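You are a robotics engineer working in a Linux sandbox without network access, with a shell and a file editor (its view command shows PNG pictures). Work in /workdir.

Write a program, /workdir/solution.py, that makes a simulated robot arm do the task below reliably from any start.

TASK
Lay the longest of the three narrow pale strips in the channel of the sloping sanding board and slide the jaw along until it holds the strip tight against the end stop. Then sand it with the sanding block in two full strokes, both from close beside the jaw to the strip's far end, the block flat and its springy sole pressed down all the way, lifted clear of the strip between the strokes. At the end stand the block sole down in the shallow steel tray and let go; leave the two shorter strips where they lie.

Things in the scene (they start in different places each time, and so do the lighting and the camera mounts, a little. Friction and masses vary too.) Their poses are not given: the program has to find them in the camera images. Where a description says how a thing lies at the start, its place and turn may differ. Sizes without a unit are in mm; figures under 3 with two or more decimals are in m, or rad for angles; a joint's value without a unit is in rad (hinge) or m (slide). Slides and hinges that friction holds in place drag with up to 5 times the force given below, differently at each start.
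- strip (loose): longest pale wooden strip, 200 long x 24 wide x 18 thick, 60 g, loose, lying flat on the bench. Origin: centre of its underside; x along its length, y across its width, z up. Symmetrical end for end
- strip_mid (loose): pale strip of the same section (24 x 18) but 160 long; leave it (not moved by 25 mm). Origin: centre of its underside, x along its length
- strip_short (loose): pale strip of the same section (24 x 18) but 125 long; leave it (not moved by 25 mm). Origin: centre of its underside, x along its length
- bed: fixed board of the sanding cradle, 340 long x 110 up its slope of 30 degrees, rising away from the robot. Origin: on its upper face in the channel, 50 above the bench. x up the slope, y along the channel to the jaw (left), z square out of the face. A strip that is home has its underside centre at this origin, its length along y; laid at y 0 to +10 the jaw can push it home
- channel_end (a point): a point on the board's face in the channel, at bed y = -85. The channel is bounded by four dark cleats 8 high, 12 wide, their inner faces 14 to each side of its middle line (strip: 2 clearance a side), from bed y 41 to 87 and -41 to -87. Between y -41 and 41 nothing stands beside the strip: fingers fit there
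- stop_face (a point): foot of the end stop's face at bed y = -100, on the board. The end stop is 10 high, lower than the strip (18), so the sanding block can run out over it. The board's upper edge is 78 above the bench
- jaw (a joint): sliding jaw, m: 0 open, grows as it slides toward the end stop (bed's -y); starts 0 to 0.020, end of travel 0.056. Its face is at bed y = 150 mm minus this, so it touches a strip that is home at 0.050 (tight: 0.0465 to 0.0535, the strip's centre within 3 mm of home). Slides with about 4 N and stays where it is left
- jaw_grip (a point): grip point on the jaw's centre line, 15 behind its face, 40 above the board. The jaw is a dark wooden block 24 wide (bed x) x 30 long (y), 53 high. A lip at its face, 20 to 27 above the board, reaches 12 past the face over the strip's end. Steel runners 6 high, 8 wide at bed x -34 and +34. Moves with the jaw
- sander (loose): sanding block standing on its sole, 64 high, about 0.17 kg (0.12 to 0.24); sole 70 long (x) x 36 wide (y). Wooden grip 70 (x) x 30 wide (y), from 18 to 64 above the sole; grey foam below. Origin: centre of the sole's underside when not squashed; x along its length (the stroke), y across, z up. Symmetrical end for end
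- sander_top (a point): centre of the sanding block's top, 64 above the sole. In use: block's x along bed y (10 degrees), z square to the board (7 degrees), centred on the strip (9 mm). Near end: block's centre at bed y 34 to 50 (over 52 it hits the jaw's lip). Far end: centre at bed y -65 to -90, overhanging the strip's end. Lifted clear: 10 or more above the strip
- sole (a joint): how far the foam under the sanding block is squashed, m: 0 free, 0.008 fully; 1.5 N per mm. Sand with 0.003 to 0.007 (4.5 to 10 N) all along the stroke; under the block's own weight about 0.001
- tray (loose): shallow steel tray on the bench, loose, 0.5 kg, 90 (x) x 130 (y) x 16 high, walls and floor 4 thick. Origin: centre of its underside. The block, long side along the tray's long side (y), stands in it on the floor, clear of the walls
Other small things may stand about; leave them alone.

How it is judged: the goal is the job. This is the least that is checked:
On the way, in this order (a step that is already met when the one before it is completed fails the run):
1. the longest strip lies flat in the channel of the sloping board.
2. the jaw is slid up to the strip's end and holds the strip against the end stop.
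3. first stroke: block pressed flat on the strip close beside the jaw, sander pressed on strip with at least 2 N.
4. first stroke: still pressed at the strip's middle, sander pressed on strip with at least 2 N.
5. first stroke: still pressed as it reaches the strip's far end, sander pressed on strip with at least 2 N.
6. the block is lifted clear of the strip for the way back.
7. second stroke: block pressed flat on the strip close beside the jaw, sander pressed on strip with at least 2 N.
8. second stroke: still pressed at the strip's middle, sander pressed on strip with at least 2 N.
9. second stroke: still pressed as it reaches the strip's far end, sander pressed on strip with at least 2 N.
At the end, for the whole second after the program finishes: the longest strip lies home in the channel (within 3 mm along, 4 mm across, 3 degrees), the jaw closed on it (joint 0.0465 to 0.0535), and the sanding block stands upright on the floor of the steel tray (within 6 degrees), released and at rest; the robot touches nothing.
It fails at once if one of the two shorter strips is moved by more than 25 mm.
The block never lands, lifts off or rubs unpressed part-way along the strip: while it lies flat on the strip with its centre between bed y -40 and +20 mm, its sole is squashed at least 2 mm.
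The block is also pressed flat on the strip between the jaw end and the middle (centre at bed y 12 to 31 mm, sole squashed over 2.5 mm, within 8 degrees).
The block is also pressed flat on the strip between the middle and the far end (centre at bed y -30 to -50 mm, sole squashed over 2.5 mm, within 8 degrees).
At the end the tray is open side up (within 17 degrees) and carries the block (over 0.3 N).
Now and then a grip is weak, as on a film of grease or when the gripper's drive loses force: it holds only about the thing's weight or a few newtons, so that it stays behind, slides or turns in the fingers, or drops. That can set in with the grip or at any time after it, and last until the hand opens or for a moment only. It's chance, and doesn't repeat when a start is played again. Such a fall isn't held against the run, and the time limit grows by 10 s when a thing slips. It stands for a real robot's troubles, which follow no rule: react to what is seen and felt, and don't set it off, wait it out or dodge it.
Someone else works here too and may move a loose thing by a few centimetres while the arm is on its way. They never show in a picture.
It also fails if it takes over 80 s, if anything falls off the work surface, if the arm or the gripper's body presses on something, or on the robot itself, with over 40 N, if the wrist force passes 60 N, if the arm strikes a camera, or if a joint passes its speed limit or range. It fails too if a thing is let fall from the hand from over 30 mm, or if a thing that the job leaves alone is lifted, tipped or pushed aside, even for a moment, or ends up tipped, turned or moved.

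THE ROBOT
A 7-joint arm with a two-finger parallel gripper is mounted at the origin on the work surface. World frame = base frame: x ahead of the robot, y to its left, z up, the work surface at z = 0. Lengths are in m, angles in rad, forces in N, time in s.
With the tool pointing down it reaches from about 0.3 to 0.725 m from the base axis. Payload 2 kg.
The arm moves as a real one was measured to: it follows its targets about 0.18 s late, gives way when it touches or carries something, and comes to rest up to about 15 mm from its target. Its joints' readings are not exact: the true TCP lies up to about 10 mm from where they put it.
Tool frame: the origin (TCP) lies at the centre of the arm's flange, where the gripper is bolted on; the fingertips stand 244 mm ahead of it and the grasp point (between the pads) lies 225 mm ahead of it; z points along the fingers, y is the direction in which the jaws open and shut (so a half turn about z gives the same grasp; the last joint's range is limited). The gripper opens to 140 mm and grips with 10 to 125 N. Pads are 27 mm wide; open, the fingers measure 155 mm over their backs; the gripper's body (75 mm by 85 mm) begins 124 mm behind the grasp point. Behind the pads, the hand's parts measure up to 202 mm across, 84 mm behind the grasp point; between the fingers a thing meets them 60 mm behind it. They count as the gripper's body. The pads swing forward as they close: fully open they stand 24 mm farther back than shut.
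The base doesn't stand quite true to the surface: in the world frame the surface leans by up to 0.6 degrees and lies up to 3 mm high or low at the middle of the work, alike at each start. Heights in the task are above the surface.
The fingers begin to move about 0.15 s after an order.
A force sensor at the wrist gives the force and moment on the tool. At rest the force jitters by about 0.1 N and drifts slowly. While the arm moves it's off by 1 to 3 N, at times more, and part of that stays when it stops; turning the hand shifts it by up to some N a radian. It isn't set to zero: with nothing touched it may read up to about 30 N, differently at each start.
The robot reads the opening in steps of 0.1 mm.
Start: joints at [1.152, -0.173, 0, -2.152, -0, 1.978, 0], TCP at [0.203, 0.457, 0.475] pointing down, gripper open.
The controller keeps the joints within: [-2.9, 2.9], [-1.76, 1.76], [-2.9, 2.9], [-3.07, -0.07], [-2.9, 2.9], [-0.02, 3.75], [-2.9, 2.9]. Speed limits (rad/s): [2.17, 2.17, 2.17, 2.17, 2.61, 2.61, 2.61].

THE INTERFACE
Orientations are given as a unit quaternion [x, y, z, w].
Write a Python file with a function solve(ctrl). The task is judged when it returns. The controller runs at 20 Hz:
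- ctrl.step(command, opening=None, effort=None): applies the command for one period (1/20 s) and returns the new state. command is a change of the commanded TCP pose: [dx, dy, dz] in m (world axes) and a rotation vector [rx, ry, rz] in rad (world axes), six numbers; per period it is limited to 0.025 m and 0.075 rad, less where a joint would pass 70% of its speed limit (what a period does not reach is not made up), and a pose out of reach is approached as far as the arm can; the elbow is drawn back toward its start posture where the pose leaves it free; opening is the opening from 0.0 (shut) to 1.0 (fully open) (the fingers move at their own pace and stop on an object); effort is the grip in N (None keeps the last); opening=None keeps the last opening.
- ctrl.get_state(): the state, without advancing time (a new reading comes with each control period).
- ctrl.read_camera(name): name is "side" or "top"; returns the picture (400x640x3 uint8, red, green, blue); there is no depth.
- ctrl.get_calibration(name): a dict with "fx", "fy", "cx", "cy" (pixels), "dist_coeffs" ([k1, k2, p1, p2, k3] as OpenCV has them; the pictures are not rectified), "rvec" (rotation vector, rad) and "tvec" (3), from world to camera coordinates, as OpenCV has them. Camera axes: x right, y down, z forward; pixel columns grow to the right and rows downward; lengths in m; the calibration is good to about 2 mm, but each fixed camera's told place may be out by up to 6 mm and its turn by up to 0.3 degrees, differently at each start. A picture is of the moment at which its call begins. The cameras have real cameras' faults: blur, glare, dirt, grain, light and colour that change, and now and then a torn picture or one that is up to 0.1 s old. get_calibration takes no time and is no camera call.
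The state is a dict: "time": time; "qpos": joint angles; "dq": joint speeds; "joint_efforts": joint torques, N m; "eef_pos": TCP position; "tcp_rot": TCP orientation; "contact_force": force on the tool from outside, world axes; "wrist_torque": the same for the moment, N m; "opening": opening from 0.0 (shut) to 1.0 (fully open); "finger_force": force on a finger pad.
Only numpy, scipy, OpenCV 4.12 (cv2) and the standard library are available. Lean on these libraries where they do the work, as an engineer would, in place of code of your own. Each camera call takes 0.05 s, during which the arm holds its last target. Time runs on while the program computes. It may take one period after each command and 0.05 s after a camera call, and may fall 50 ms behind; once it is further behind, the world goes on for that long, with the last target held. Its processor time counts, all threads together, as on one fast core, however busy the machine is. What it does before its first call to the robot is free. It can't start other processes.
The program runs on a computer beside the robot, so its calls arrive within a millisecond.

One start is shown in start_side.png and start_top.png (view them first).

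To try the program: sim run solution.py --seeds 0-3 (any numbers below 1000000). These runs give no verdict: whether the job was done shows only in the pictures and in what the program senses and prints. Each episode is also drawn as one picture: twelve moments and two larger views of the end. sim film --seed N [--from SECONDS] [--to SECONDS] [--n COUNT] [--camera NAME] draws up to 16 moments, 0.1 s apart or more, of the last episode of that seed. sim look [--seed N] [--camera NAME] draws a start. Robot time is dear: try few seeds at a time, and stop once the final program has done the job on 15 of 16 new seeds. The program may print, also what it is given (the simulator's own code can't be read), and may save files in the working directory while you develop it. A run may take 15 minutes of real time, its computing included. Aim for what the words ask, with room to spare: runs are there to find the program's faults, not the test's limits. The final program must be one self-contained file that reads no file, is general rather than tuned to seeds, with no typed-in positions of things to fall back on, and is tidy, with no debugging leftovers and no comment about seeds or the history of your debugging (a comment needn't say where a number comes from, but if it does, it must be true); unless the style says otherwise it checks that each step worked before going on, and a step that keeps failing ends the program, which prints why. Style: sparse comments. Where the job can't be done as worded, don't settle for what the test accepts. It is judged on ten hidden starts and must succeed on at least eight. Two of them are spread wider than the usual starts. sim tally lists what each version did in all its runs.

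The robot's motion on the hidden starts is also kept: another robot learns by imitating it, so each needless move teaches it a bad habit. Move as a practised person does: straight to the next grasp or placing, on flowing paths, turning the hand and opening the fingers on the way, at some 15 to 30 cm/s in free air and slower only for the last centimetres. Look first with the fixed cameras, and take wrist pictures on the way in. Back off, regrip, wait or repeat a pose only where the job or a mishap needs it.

View /workdir/start_side.png

View /workdir/start_top.png

```bash
cd /workdir; ls -la; sim --help; sim run --help; sim look --help; sim film --help; nproc; python3 -c "import scipy,numpy,sys;print(scipy.__version__,numpy.__version__,sys.version)"; python3 -c "import matplotlib"
```

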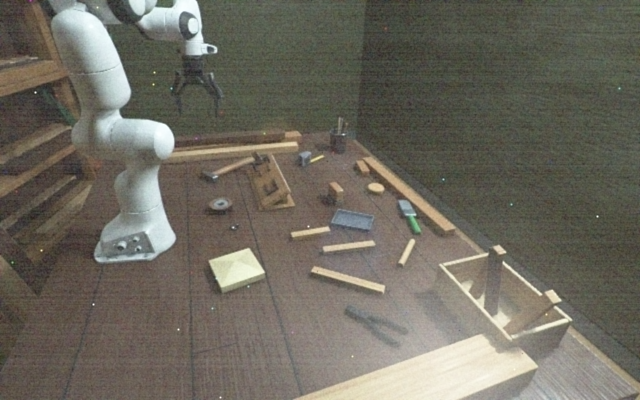

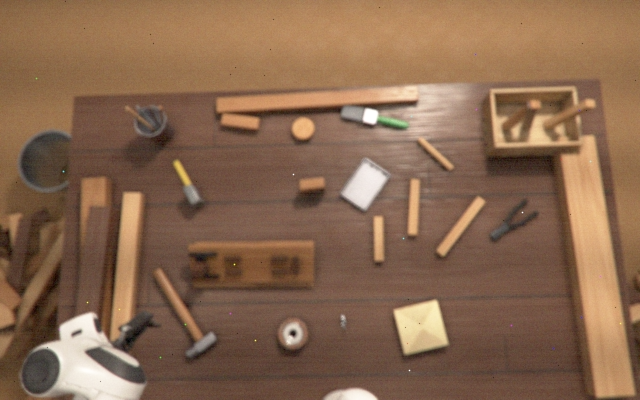

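```text
total 788
drwxr-xr-x  3 agent agent   4096 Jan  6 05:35 .
drwxr-xr-x 23 root  root    4096 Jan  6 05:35 ..
drwxr-xr-x  2 agent agent   4096 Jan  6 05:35 pics
-rw-r--r--  1 agent agent 402600 Jan  1  1970 start_side.png
-rw-r--r--  1 agent agent 387527 Jan  1  1970 start_top.png
usage: sim [-h] {run,look,film,tally} ...

positional arguments:
  {run,look,film,tally}

options:
  -h, --help            show this help message and exit
usage: sim run [-h] [--seeds SEEDS] [--film] program

positional arguments:
  program

options:
  -h, --help     show this help message and exit
  --seeds SEEDS
  --film
usage: sim look [-h] [--seed SEED] [--camera CAMERA]

options:
  -h, --help       show this help message and exit
  --seed SEED
  --camera CAMERA
usage: sim film [-h] [--seed SEED] [--from START] [--to STOP] [--n N]
                [--camera CAMERA]

options:
  -h, --help       show this help message and exit
  --seed SEED
  --from START
  --to STOP
  --n N
  --camera CAMERA
4
1.16.1 2.3.5 3.13.15 (main, Aug  5 2026, 12:25:43) [GCC 15.3.0]
Traceback (most recent call last):
  File "<string>", line 1, in <module>
    import matplotlib
ModuleNotFoundError: No module named 'matplotlib'
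```

```bash
cd /workdir; mkdir -p dev data; cat > dev/cap.py <<'E'
import numpy as np, pickle, time
def solve(ctrl):
    d={'state':ctrl.get_state(),'cal':{n:ctrl.get_calibration(n) for n in('top','side')},'top':[],'side':[]}
    for i in range(5):
        for n in('top','side'): d[n].append(ctrl.read_camera(n))
    print(d['state'],d['cal'])
    pickle.dump(d,open('data/cap_%d.pkl'%(time.time_ns()),'wb'))
E
time sim run dev/cap.py --seeds 0-3; ls data pics; sim look --seed 5; sim tally
```

```text
seed 0: ran (1.8 s)
  peaks (forces smoothed over 0.04 s; joint_speed as a share of its limit): {'wrist_N': 0.03, 'joint_speed': 0.0}
  printed:
    {'time': 0.0, 'qpos': array([ 1.15198820e+00, -1.74067592e-01,  2.27749436e-05, -2.15064842e+00,
           -7.96407557e-08,  1.97807272e+00,  2.24082439e-05]), 'dq': array([-1.79781004e-03, -1.24208886e-03, -1.62864412e-03,  1.93205132e-04,
            9.01330497e-04,  2.56977791e-03,  2.46458153e-05]), 'joint_efforts': array([ -0.12194512, -25.33797359,  -0.30676835,  23.66521819,
             0.65563379,   2.50383232,   0.14038195]), 'eef_pos': array([0.20335256, 0.45685343, 0.47589871]), 'tcp_rot': array([ 8.38651014e-01,  5.44668634e-01,  6.26670951e-04, -4.04621158e-04]), 'contact_force': array([  5.76913935,  11.1547955 , -18.68852455]), 'wrist_torque': array([ 0.26154909, -0.35125505, -0.13020433]), 'finger_force': 0.0, 'opening': 1.0} {'top': {'fx': 507.7777777777778, 'fy': 507.7777777777778, 'cx': 325.94444444444446, 'cy': 210.83333333333331, 'dist_coeffs': array([-0.0038,  0.    ,  0.    ,  0.    ,  0.    ]), 'rvec': array([ 2.1362131 , -2.11340114,  0.19114942]), 'tvec': array([-5.12206137e-04,  5.36386985e-01,  1.35472779e+00])}, 'side': {'fx': 354.90000000000003, 'fy': 354.90000000000003, 'cx': 319.5, 'cy': 199.5, 'dist_coeffs': array([-0.05,  0.06,  0.  ,  0.  ,  0.  ]), 'rvec': array([ 2.05953996, -0.36450208,  0.18874566]), 'tvec': array([-0.50098973,  0.16275378,  1.08694559])}}
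seed 1: ran (1.8 s)
  peaks (forces smoothed over 0.04 s; joint_speed as a share of its limit): {'wrist_N': 0.03, 'joint_speed': 0.0}
  printed:
    {'time': 0.0, 'qpos': array([ 1.15200253e+00, -1.74054454e-01,  2.78328039e-06, -2.15066269e+00,
            3.96986757e-06,  1.97811064e+00, -5.92625935e-06]), 'dq': array([-0.00153132, -0.00056529,  0.00184829,  0.00176977,  0.00113009,
            0.00118646,  0.00054676]), 'joint_efforts': array([ -0.12095942, -25.33063906,  -0.30324237,  23.67394914,
             0.6621673 ,   2.5066493 ,   0.14026711]), 'eef_pos': array([0.20335657, 0.45685528, 0.47588872]), 'tcp_rot': array([ 8.38645189e-01,  5.44677595e-01,  6.29129310e-04, -4.10484570e-04]), 'contact_force': array([  1.67950871, -10.58677158,  -4.81780934]), 'wrist_torque': array([-0.11585648,  0.0368992 , -0.13256716]), 'finger_force': 0.0, 'opening': 1.0} {'top': {'fx': 507.7777777777778, 'fy': 507.7777777777778, 'cx': 325.94444444444446, 'cy': 210.83333333333331, 'dist_coeffs': array([-0.0038,  0.    ,  0.    ,  0.    ,  0.    ]), 'rvec': array([ 2.14841464, -2.11428282,  0.21934512]), 'tvec': array([-0.01066291,  0.5391883 ,  1.33450922])}, 'side': {'fx': 354.90000000000003, 'fy': 354.90000000000003, 'cx': 319.5, 'cy': 199.5, 'dist_coeffs': array([-0.05,  0.06,  0.  ,  0.  ,  0.  ]), 'rvec': array([ 2.05492613, -0.32351267,  0.17579186]), 'tvec': array([-0.49164915,  0.16054178,  1.09429974])}}
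seed 2: ran (1.8 s)
  peaks (forces smoothed over 0.04 s; joint_speed as a share of its limit): {'wrist_N': 0.03, 'joint_speed': 0.0}
  printed:
    {'time': 0.0, 'qpos': array([ 1.15202183e+00, -1.74053963e-01,  1.20030793e-05, -2.15064976e+00,
           -1.16264495e-05,  1.97812214e+00,  3.62727118e-06]), 'dq': array([ 1.16064082e-03,  1.61831256e-04,  9.72783216e-04, -1.13539006e-03,
            9.05120153e-04,  2.56586172e-04, -1.65794886e-05]), 'joint_efforts': array([ -0.12207744, -25.33737133,  -0.31420442,  23.66513819,
             0.65764316,   2.50433011,   0.13244848]), 'eef_pos': array([0.20334579, 0.45686408, 0.47589562]), 'tcp_rot': array([ 8.38638375e-01,  5.44688069e-01,  6.43497145e-04, -4.10340803e-04]), 'contact_force': array([ -0.43074902,  -4.07320696, -16.02536679]), 'wrist_torque': array([ 0.15254085,  0.21688122, -0.06011055]), 'finger_force': 0.0, 'opening': 1.0} {'top': {'fx': 507.7777777777778, 'fy': 507.7777777777778, 'cx': 325.94444444444446, 'cy': 210.83333333333331, 'dist_coeffs': array([-0.0038,  0.    ,  0.    ,  0.    ,  0.    ]), 'rvec': array([ 2.11222257, -2.11308892,  0.16299983]), 'tvec': array([0.03206812, 0.53120666, 1.33800722])}, 'side': {'fx': 354.90000000000003, 'fy': 354.90000000000003, 'cx': 319.5, 'cy': 199.5, 'dist_coeffs': array([-0.05,  0.06,  0.  ,  0.  ,  0.  ]), 'rvec': array([ 2.04929323, -0.31412973,  0.21337776]), 'tvec': array([-0.50223778,  0.16977749,  1.08045216])}}
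seed 3: ran (1.8 s)
  peaks (forces smoothed over 0.04 s; joint_speed as a share of its limit): {'wrist_N': 0.03, 'joint_speed': 0.0}
  printed:
    {'time': 0.0, 'qpos': array([ 1.15200792e+00, -1.74056543e-01, -2.31479944e-06, -2.15065139e+00,
            2.32634805e-05,  1.97810308e+00,  8.14755700e-06]), 'dq': array([ 2.09367213e-04,  5.21505834e-04, -4.78995901e-04, -7.11075309e-04,
            2.21978354e-05, -1.30570216e-03, -2.54235953e-04]), 'joint_efforts': array([ -0.11463097, -25.33423923,  -0.31037513,  23.6584399 ,
             0.65745248,   2.50858726,   0.14179786]), 'eef_pos': array([0.20335579, 0.45685667, 0.47589445]), 'tcp_rot': array([ 8.38650997e-01,  5.44668648e-01,  6.26507998e-04, -4.19880194e-04]), 'contact_force': array([ 5.25070822, -0.04204607,  0.44946206]), 'wrist_torque': array([ 0.00090314, -0.07190126, -0.03877138]), 'finger_force': 0.0, 'opening': 1.0} {'top': {'fx': 507.7777777777778, 'fy': 507.7777777777778, 'cx': 325.94444444444446, 'cy': 210.83333333333331, 'dist_coeffs': array([-0.0038,  0.    ,  0.    ,  0.    ,  0.    ]), 'rvec': array([ 2.15718825, -2.12636563,  0.15169807]), 'tvec': array([-0.008444  ,  0.51750447,  1.38435467])}, 'side': {'fx': 354.90000000000003, 'fy': 354.90000000000003, 'cx': 319.5, 'cy': 199.5, 'dist_coeffs': array([-0.05,  0.06,  0.  ,  0.  ,  0.  ]), 'rvec': array([ 2.06880933, -0.30360721,  0.18934869]), 'tvec': array([-0.49358479,  0.14266374,  1.08245582])}}
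4 run
data:
cap_1799213772406135261.pkl
cap_1799213772825074531.pkl
cap_1799213772921468850.pkl
cap_1799213773082606455.pkl

pics:
picture: /workdir/pics/look_1.png
version 1, dev/cap.py: 4 runs, on seeds 0-3; peak wrist force 0 N, highest fall 0 mm, largest shift of a thing to be left alone 0 mm
The program as it stands hasn't run.

real	0m8.163s
user	0m0.023s
sys	0m0.005s
```

```bash
cd /workdir; cat > dev/v.py <<'E'
import pickle,glob,cv2,numpy as np
fs=sorted(glob.glob('data/cap_*'))
for n in('top','side'):
    ims=[]
    for f in fs:
        d=pickle.load(open(f,'rb'))
        im=np.mean(d[n],0).astype(np.uint8)[...,::-1]
        im=im[100:360,150:530] if n=='top' else im[120:330,170:477]
        ims.append(cv2.resize(im,(950,650),interpolation=cv2.INTER_CUBIC))
    cv2.imwrite(f'pics/{n}4.png',np.vstack([np.hstack(ims[:2]),np.hstack(ims[2:4])]))
E
python3 dev/v.py
```

View /workdir/pics/top4.png

View /workdir/pics/side4.png

View /workdir/pics/look_1.png

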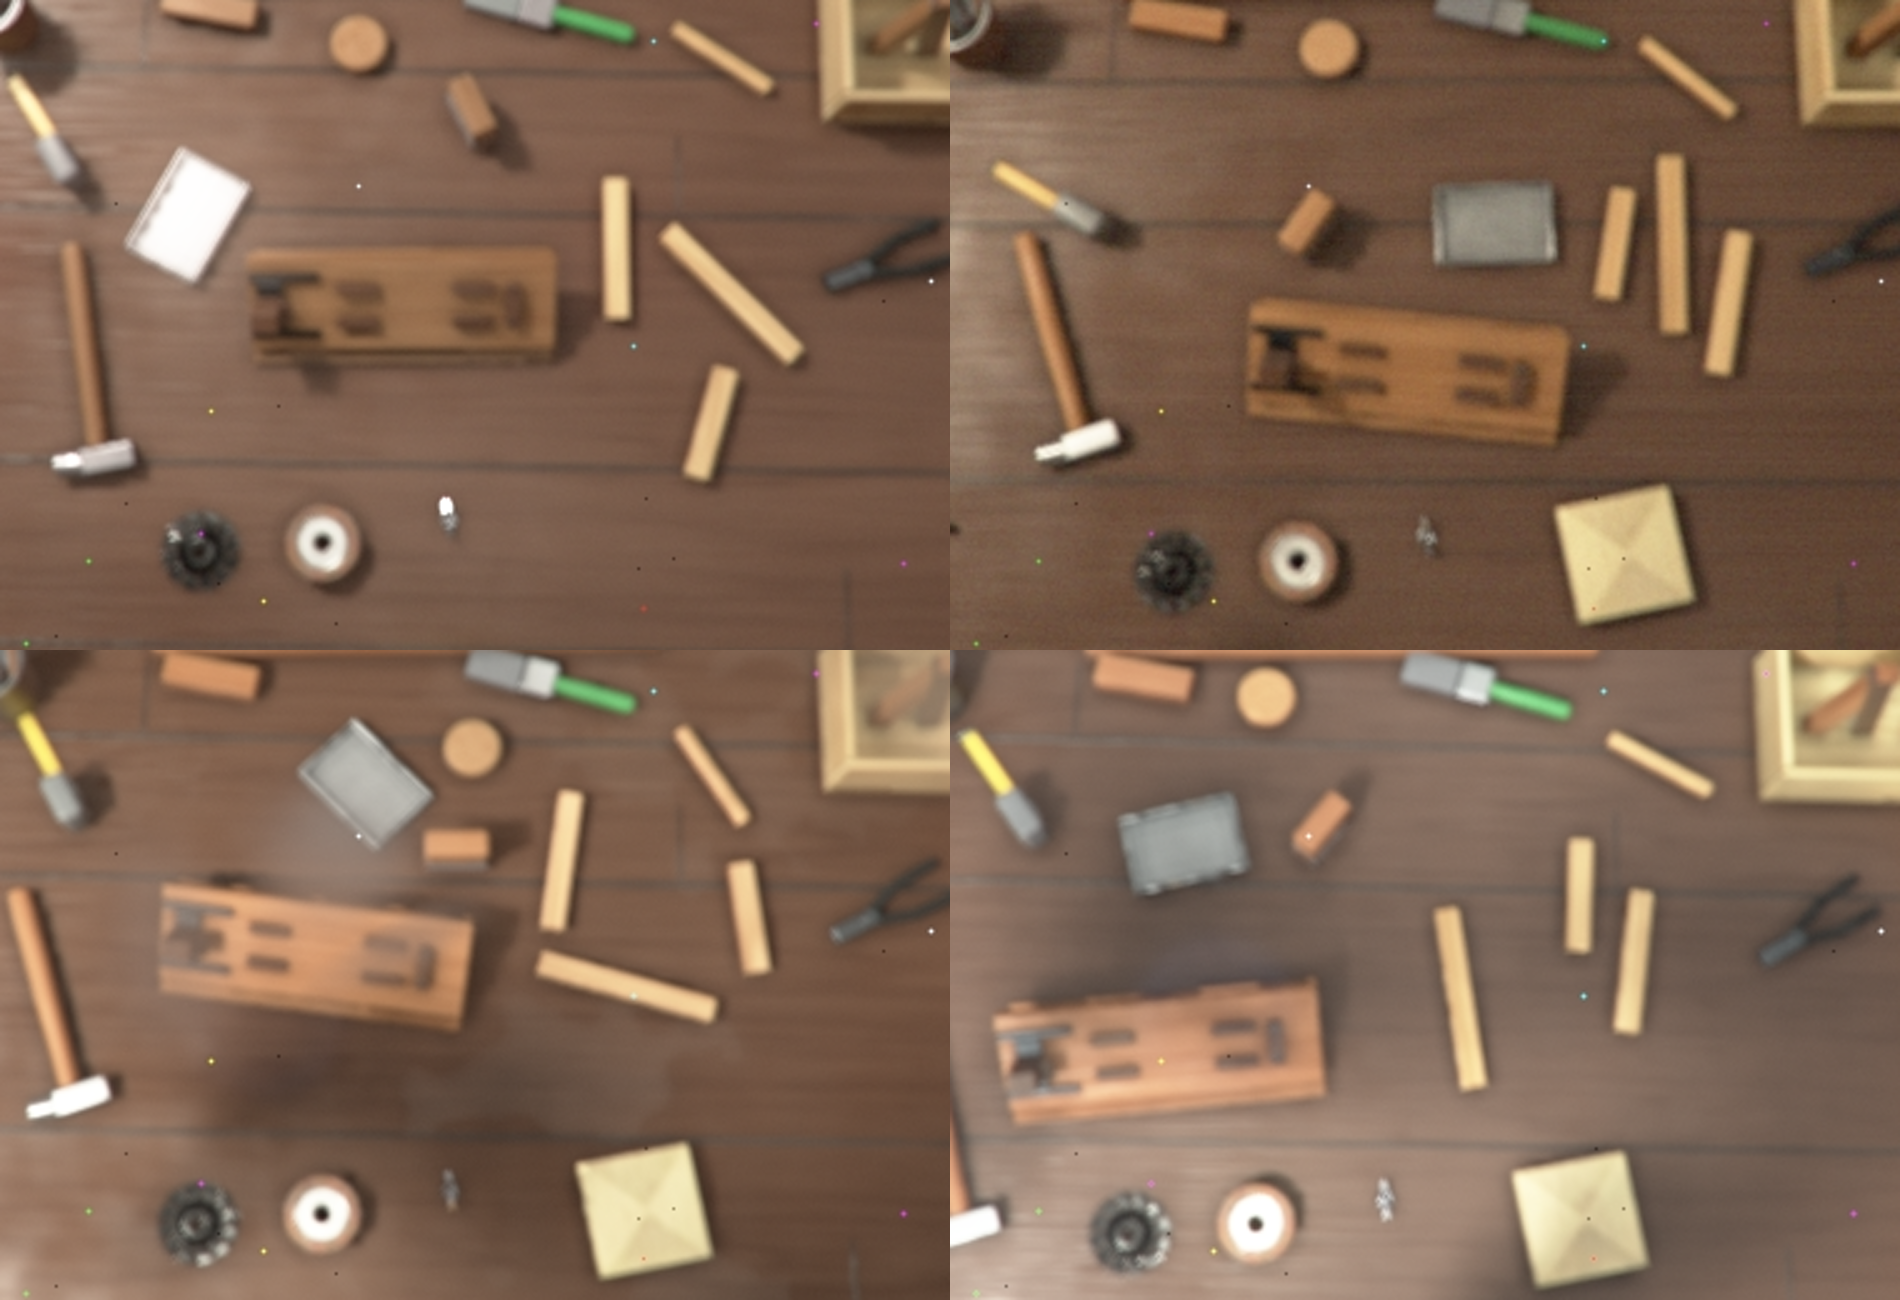

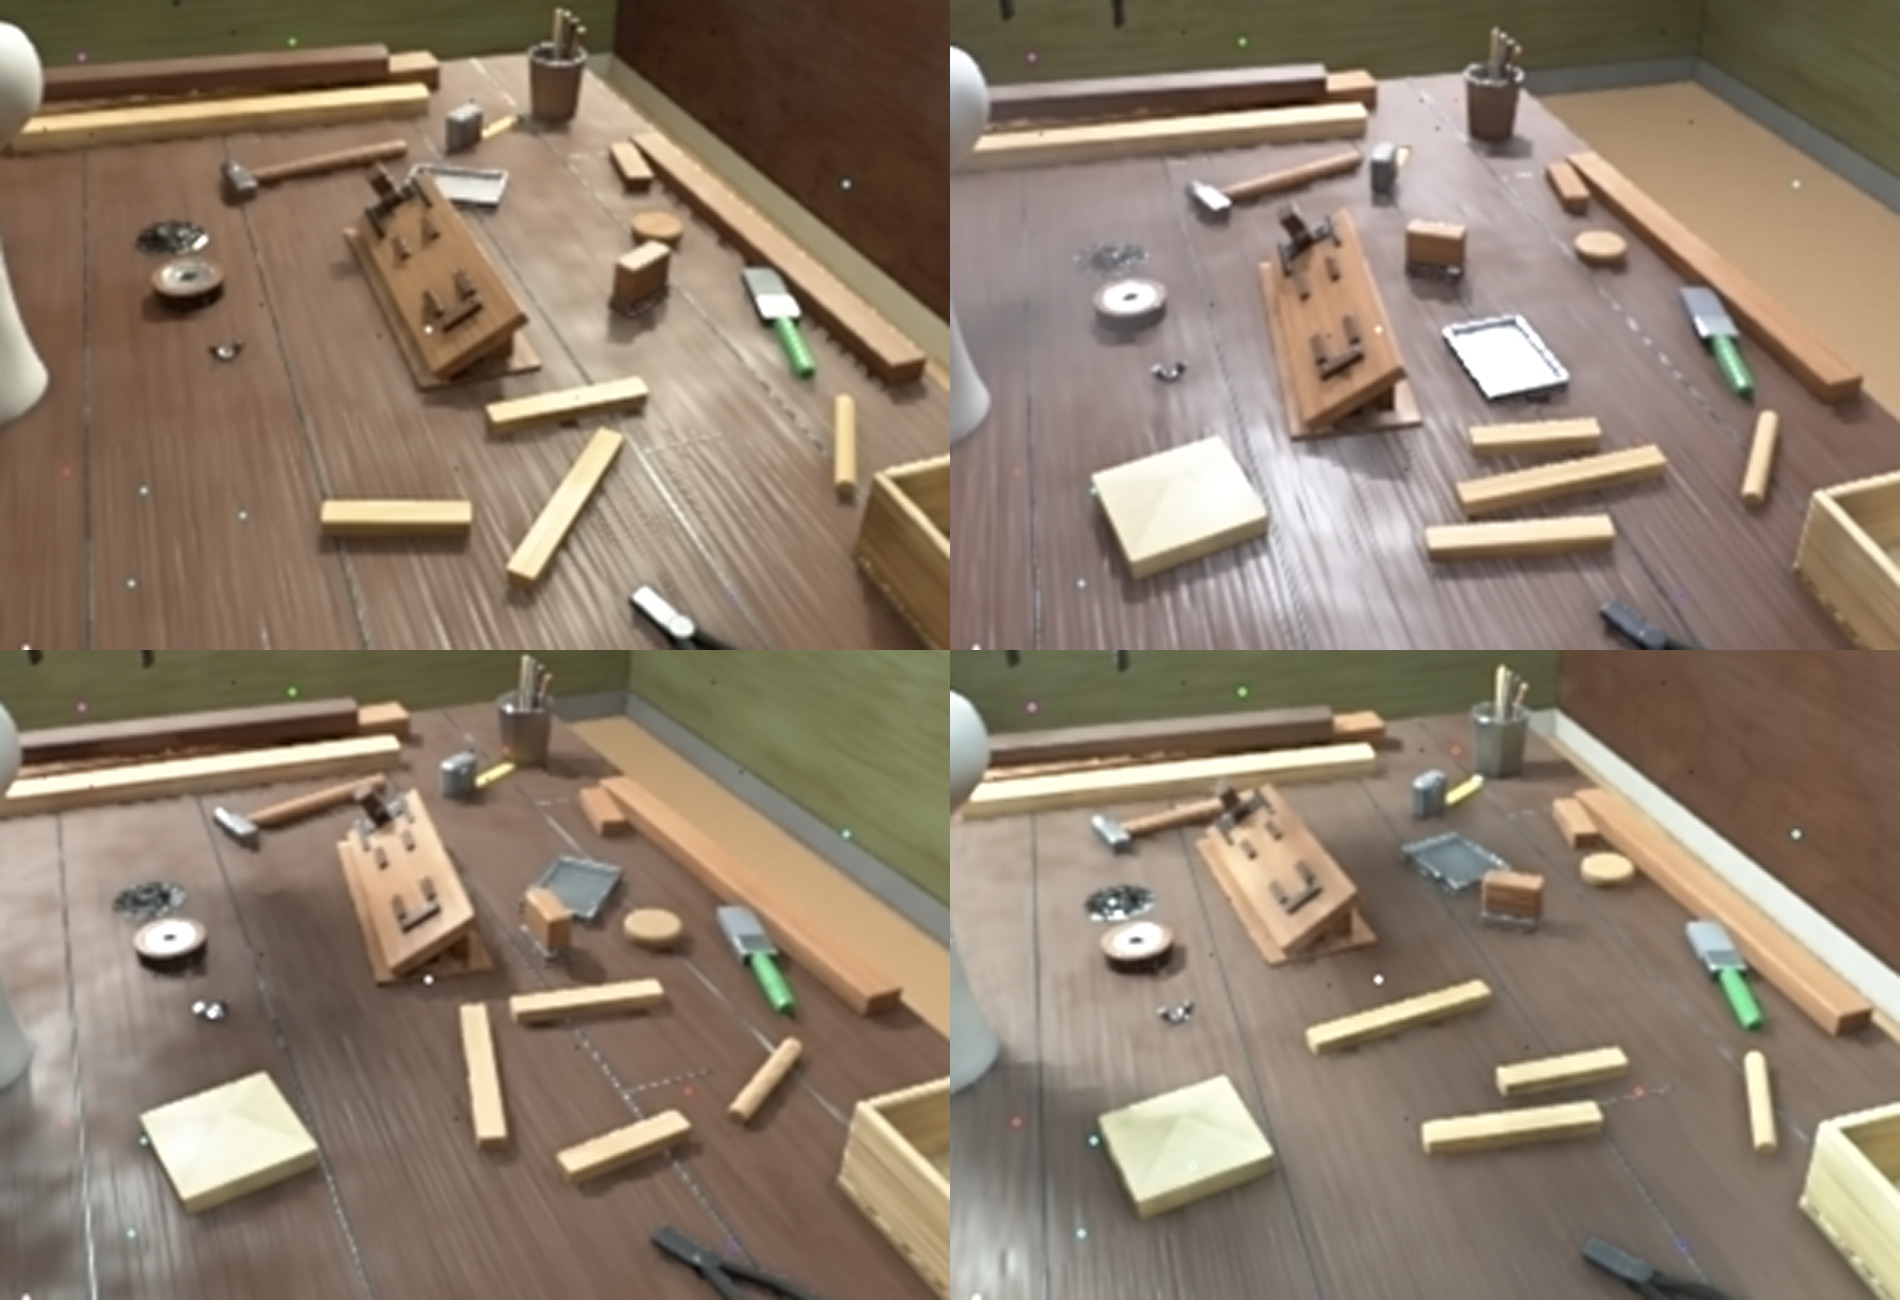

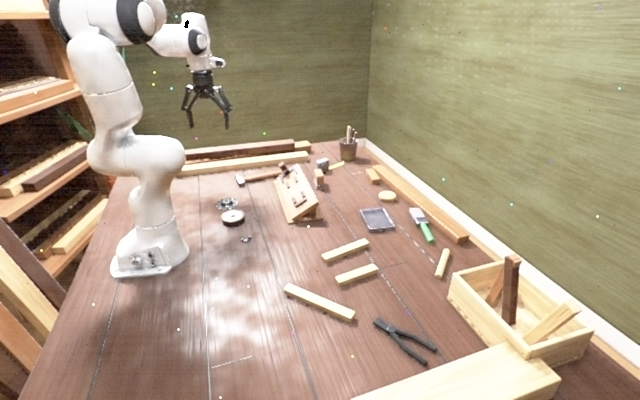

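```bash
cd /workdir; i=0; for f in $(ls data/cap_*); do mv $f data/s$(printf %03d $i).pkl; i=$((i+1)); done
cat > dev/cap.py <<'E'
import numpy as np, pickle, time
def solve(ctrl):
    d={'state':ctrl.get_state(),'cal':{n:ctrl.get_calibration(n) for n in('top','side')},'top':[],'side':[]}
    for i in range(3):
        for n in('top','side'): d[n].append(ctrl.read_camera(n))
    k=time.time_ns(); print('cap',k)
    pickle.dump(d,open('data/cap_%d.pkl'%k,'wb'))
E
sim run dev/cap.py --seeds 4-23 > /tmp/o.txt; python3 - <<'E'
import re,os
t=open('/tmp/o.txt').read()
for s,k in re.findall(r'seed (\d+):.*?cap (\d+)',t,re.S): os.rename(f'data/cap_{k}.pkl',f'data/s{int(s):03d}.pkl')
E
ls data pics
cat > dev/v.py <<'E'
import pickle,glob,cv2,numpy as np
fs=sorted(glob.glob('data/s0*'))
for n in('top','side'):
    ims=[]
    for f in fs:
        d=pickle.load(open(f,'rb'))
        c=d['cal'][n];R=cv2.Rodrigues(c['rvec'])[0]
        if f in fs[:4]:print(n,-R.T@c['tvec'],R[2])
        im=d[n][0][...,::-1]
        im=im[90:350,130:530] if n=='top' else im[120:330,150:473]
        im=cv2.resize(im,(480,312),interpolation=cv2.INTER_CUBIC)
        cv2.putText(im,f[-7:-4],(5,20),0,.7,(0,255,255),2)
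        ims.append(im)
    cv2.imwrite(f'pics/{n}4.png',np.vstack([np.hstack(ims[i:i+4]) for i in range(0,24,4)]))
E
python3 dev/v.py
```

View /workdir/pics/top4.png

View /workdir/pics/side4.png

```text
data:
s000.pkl
s001.pkl
s002.pkl
s003.pkl
s004.pkl
s005.pkl
s006.pkl
s007.pkl
s008.pkl
s009.pkl
s010.pkl
s011.pkl
s012.pkl
s013.pkl
s014.pkl
s015.pkl
s016.pkl
s017.pkl
s018.pkl
s019.pkl
s020.pkl
s021.pkl
s022.pkl
s023.pkl

pics:
look_1.png
side4.png
top4.png
top [ 0.30834988 -0.01137416  1.44537573] [ 0.14706857  0.00729509 -0.9890994 ]
top [ 0.27932314 -0.00776755  1.4125829 ] [ 0.18159756  0.02856133 -0.98295808]
top [2.82207088e-01 1.68184813e-04 1.42946066e+00] [ 0.18106052  0.00361768 -0.9834653 ]
top [0.28149972 0.02089449 1.41140849] [ 0.18610923 -0.01654827 -0.98238969]
side [ 0.21161476 -0.97650386  0.66132359] [ 0.25855616  0.83119727 -0.49219894]
side [ 0.19571637 -0.97869762  0.67252519] [ 0.28139688  0.83349657 -0.47549896]
side [ 0.19422439 -0.98703149  0.66856258] [ 0.28246779  0.82306128 -0.49272921]
side [ 0.21068699 -0.98958495  0.66431701] [ 0.25856654  0.83625328 -0.4835533 ]
```

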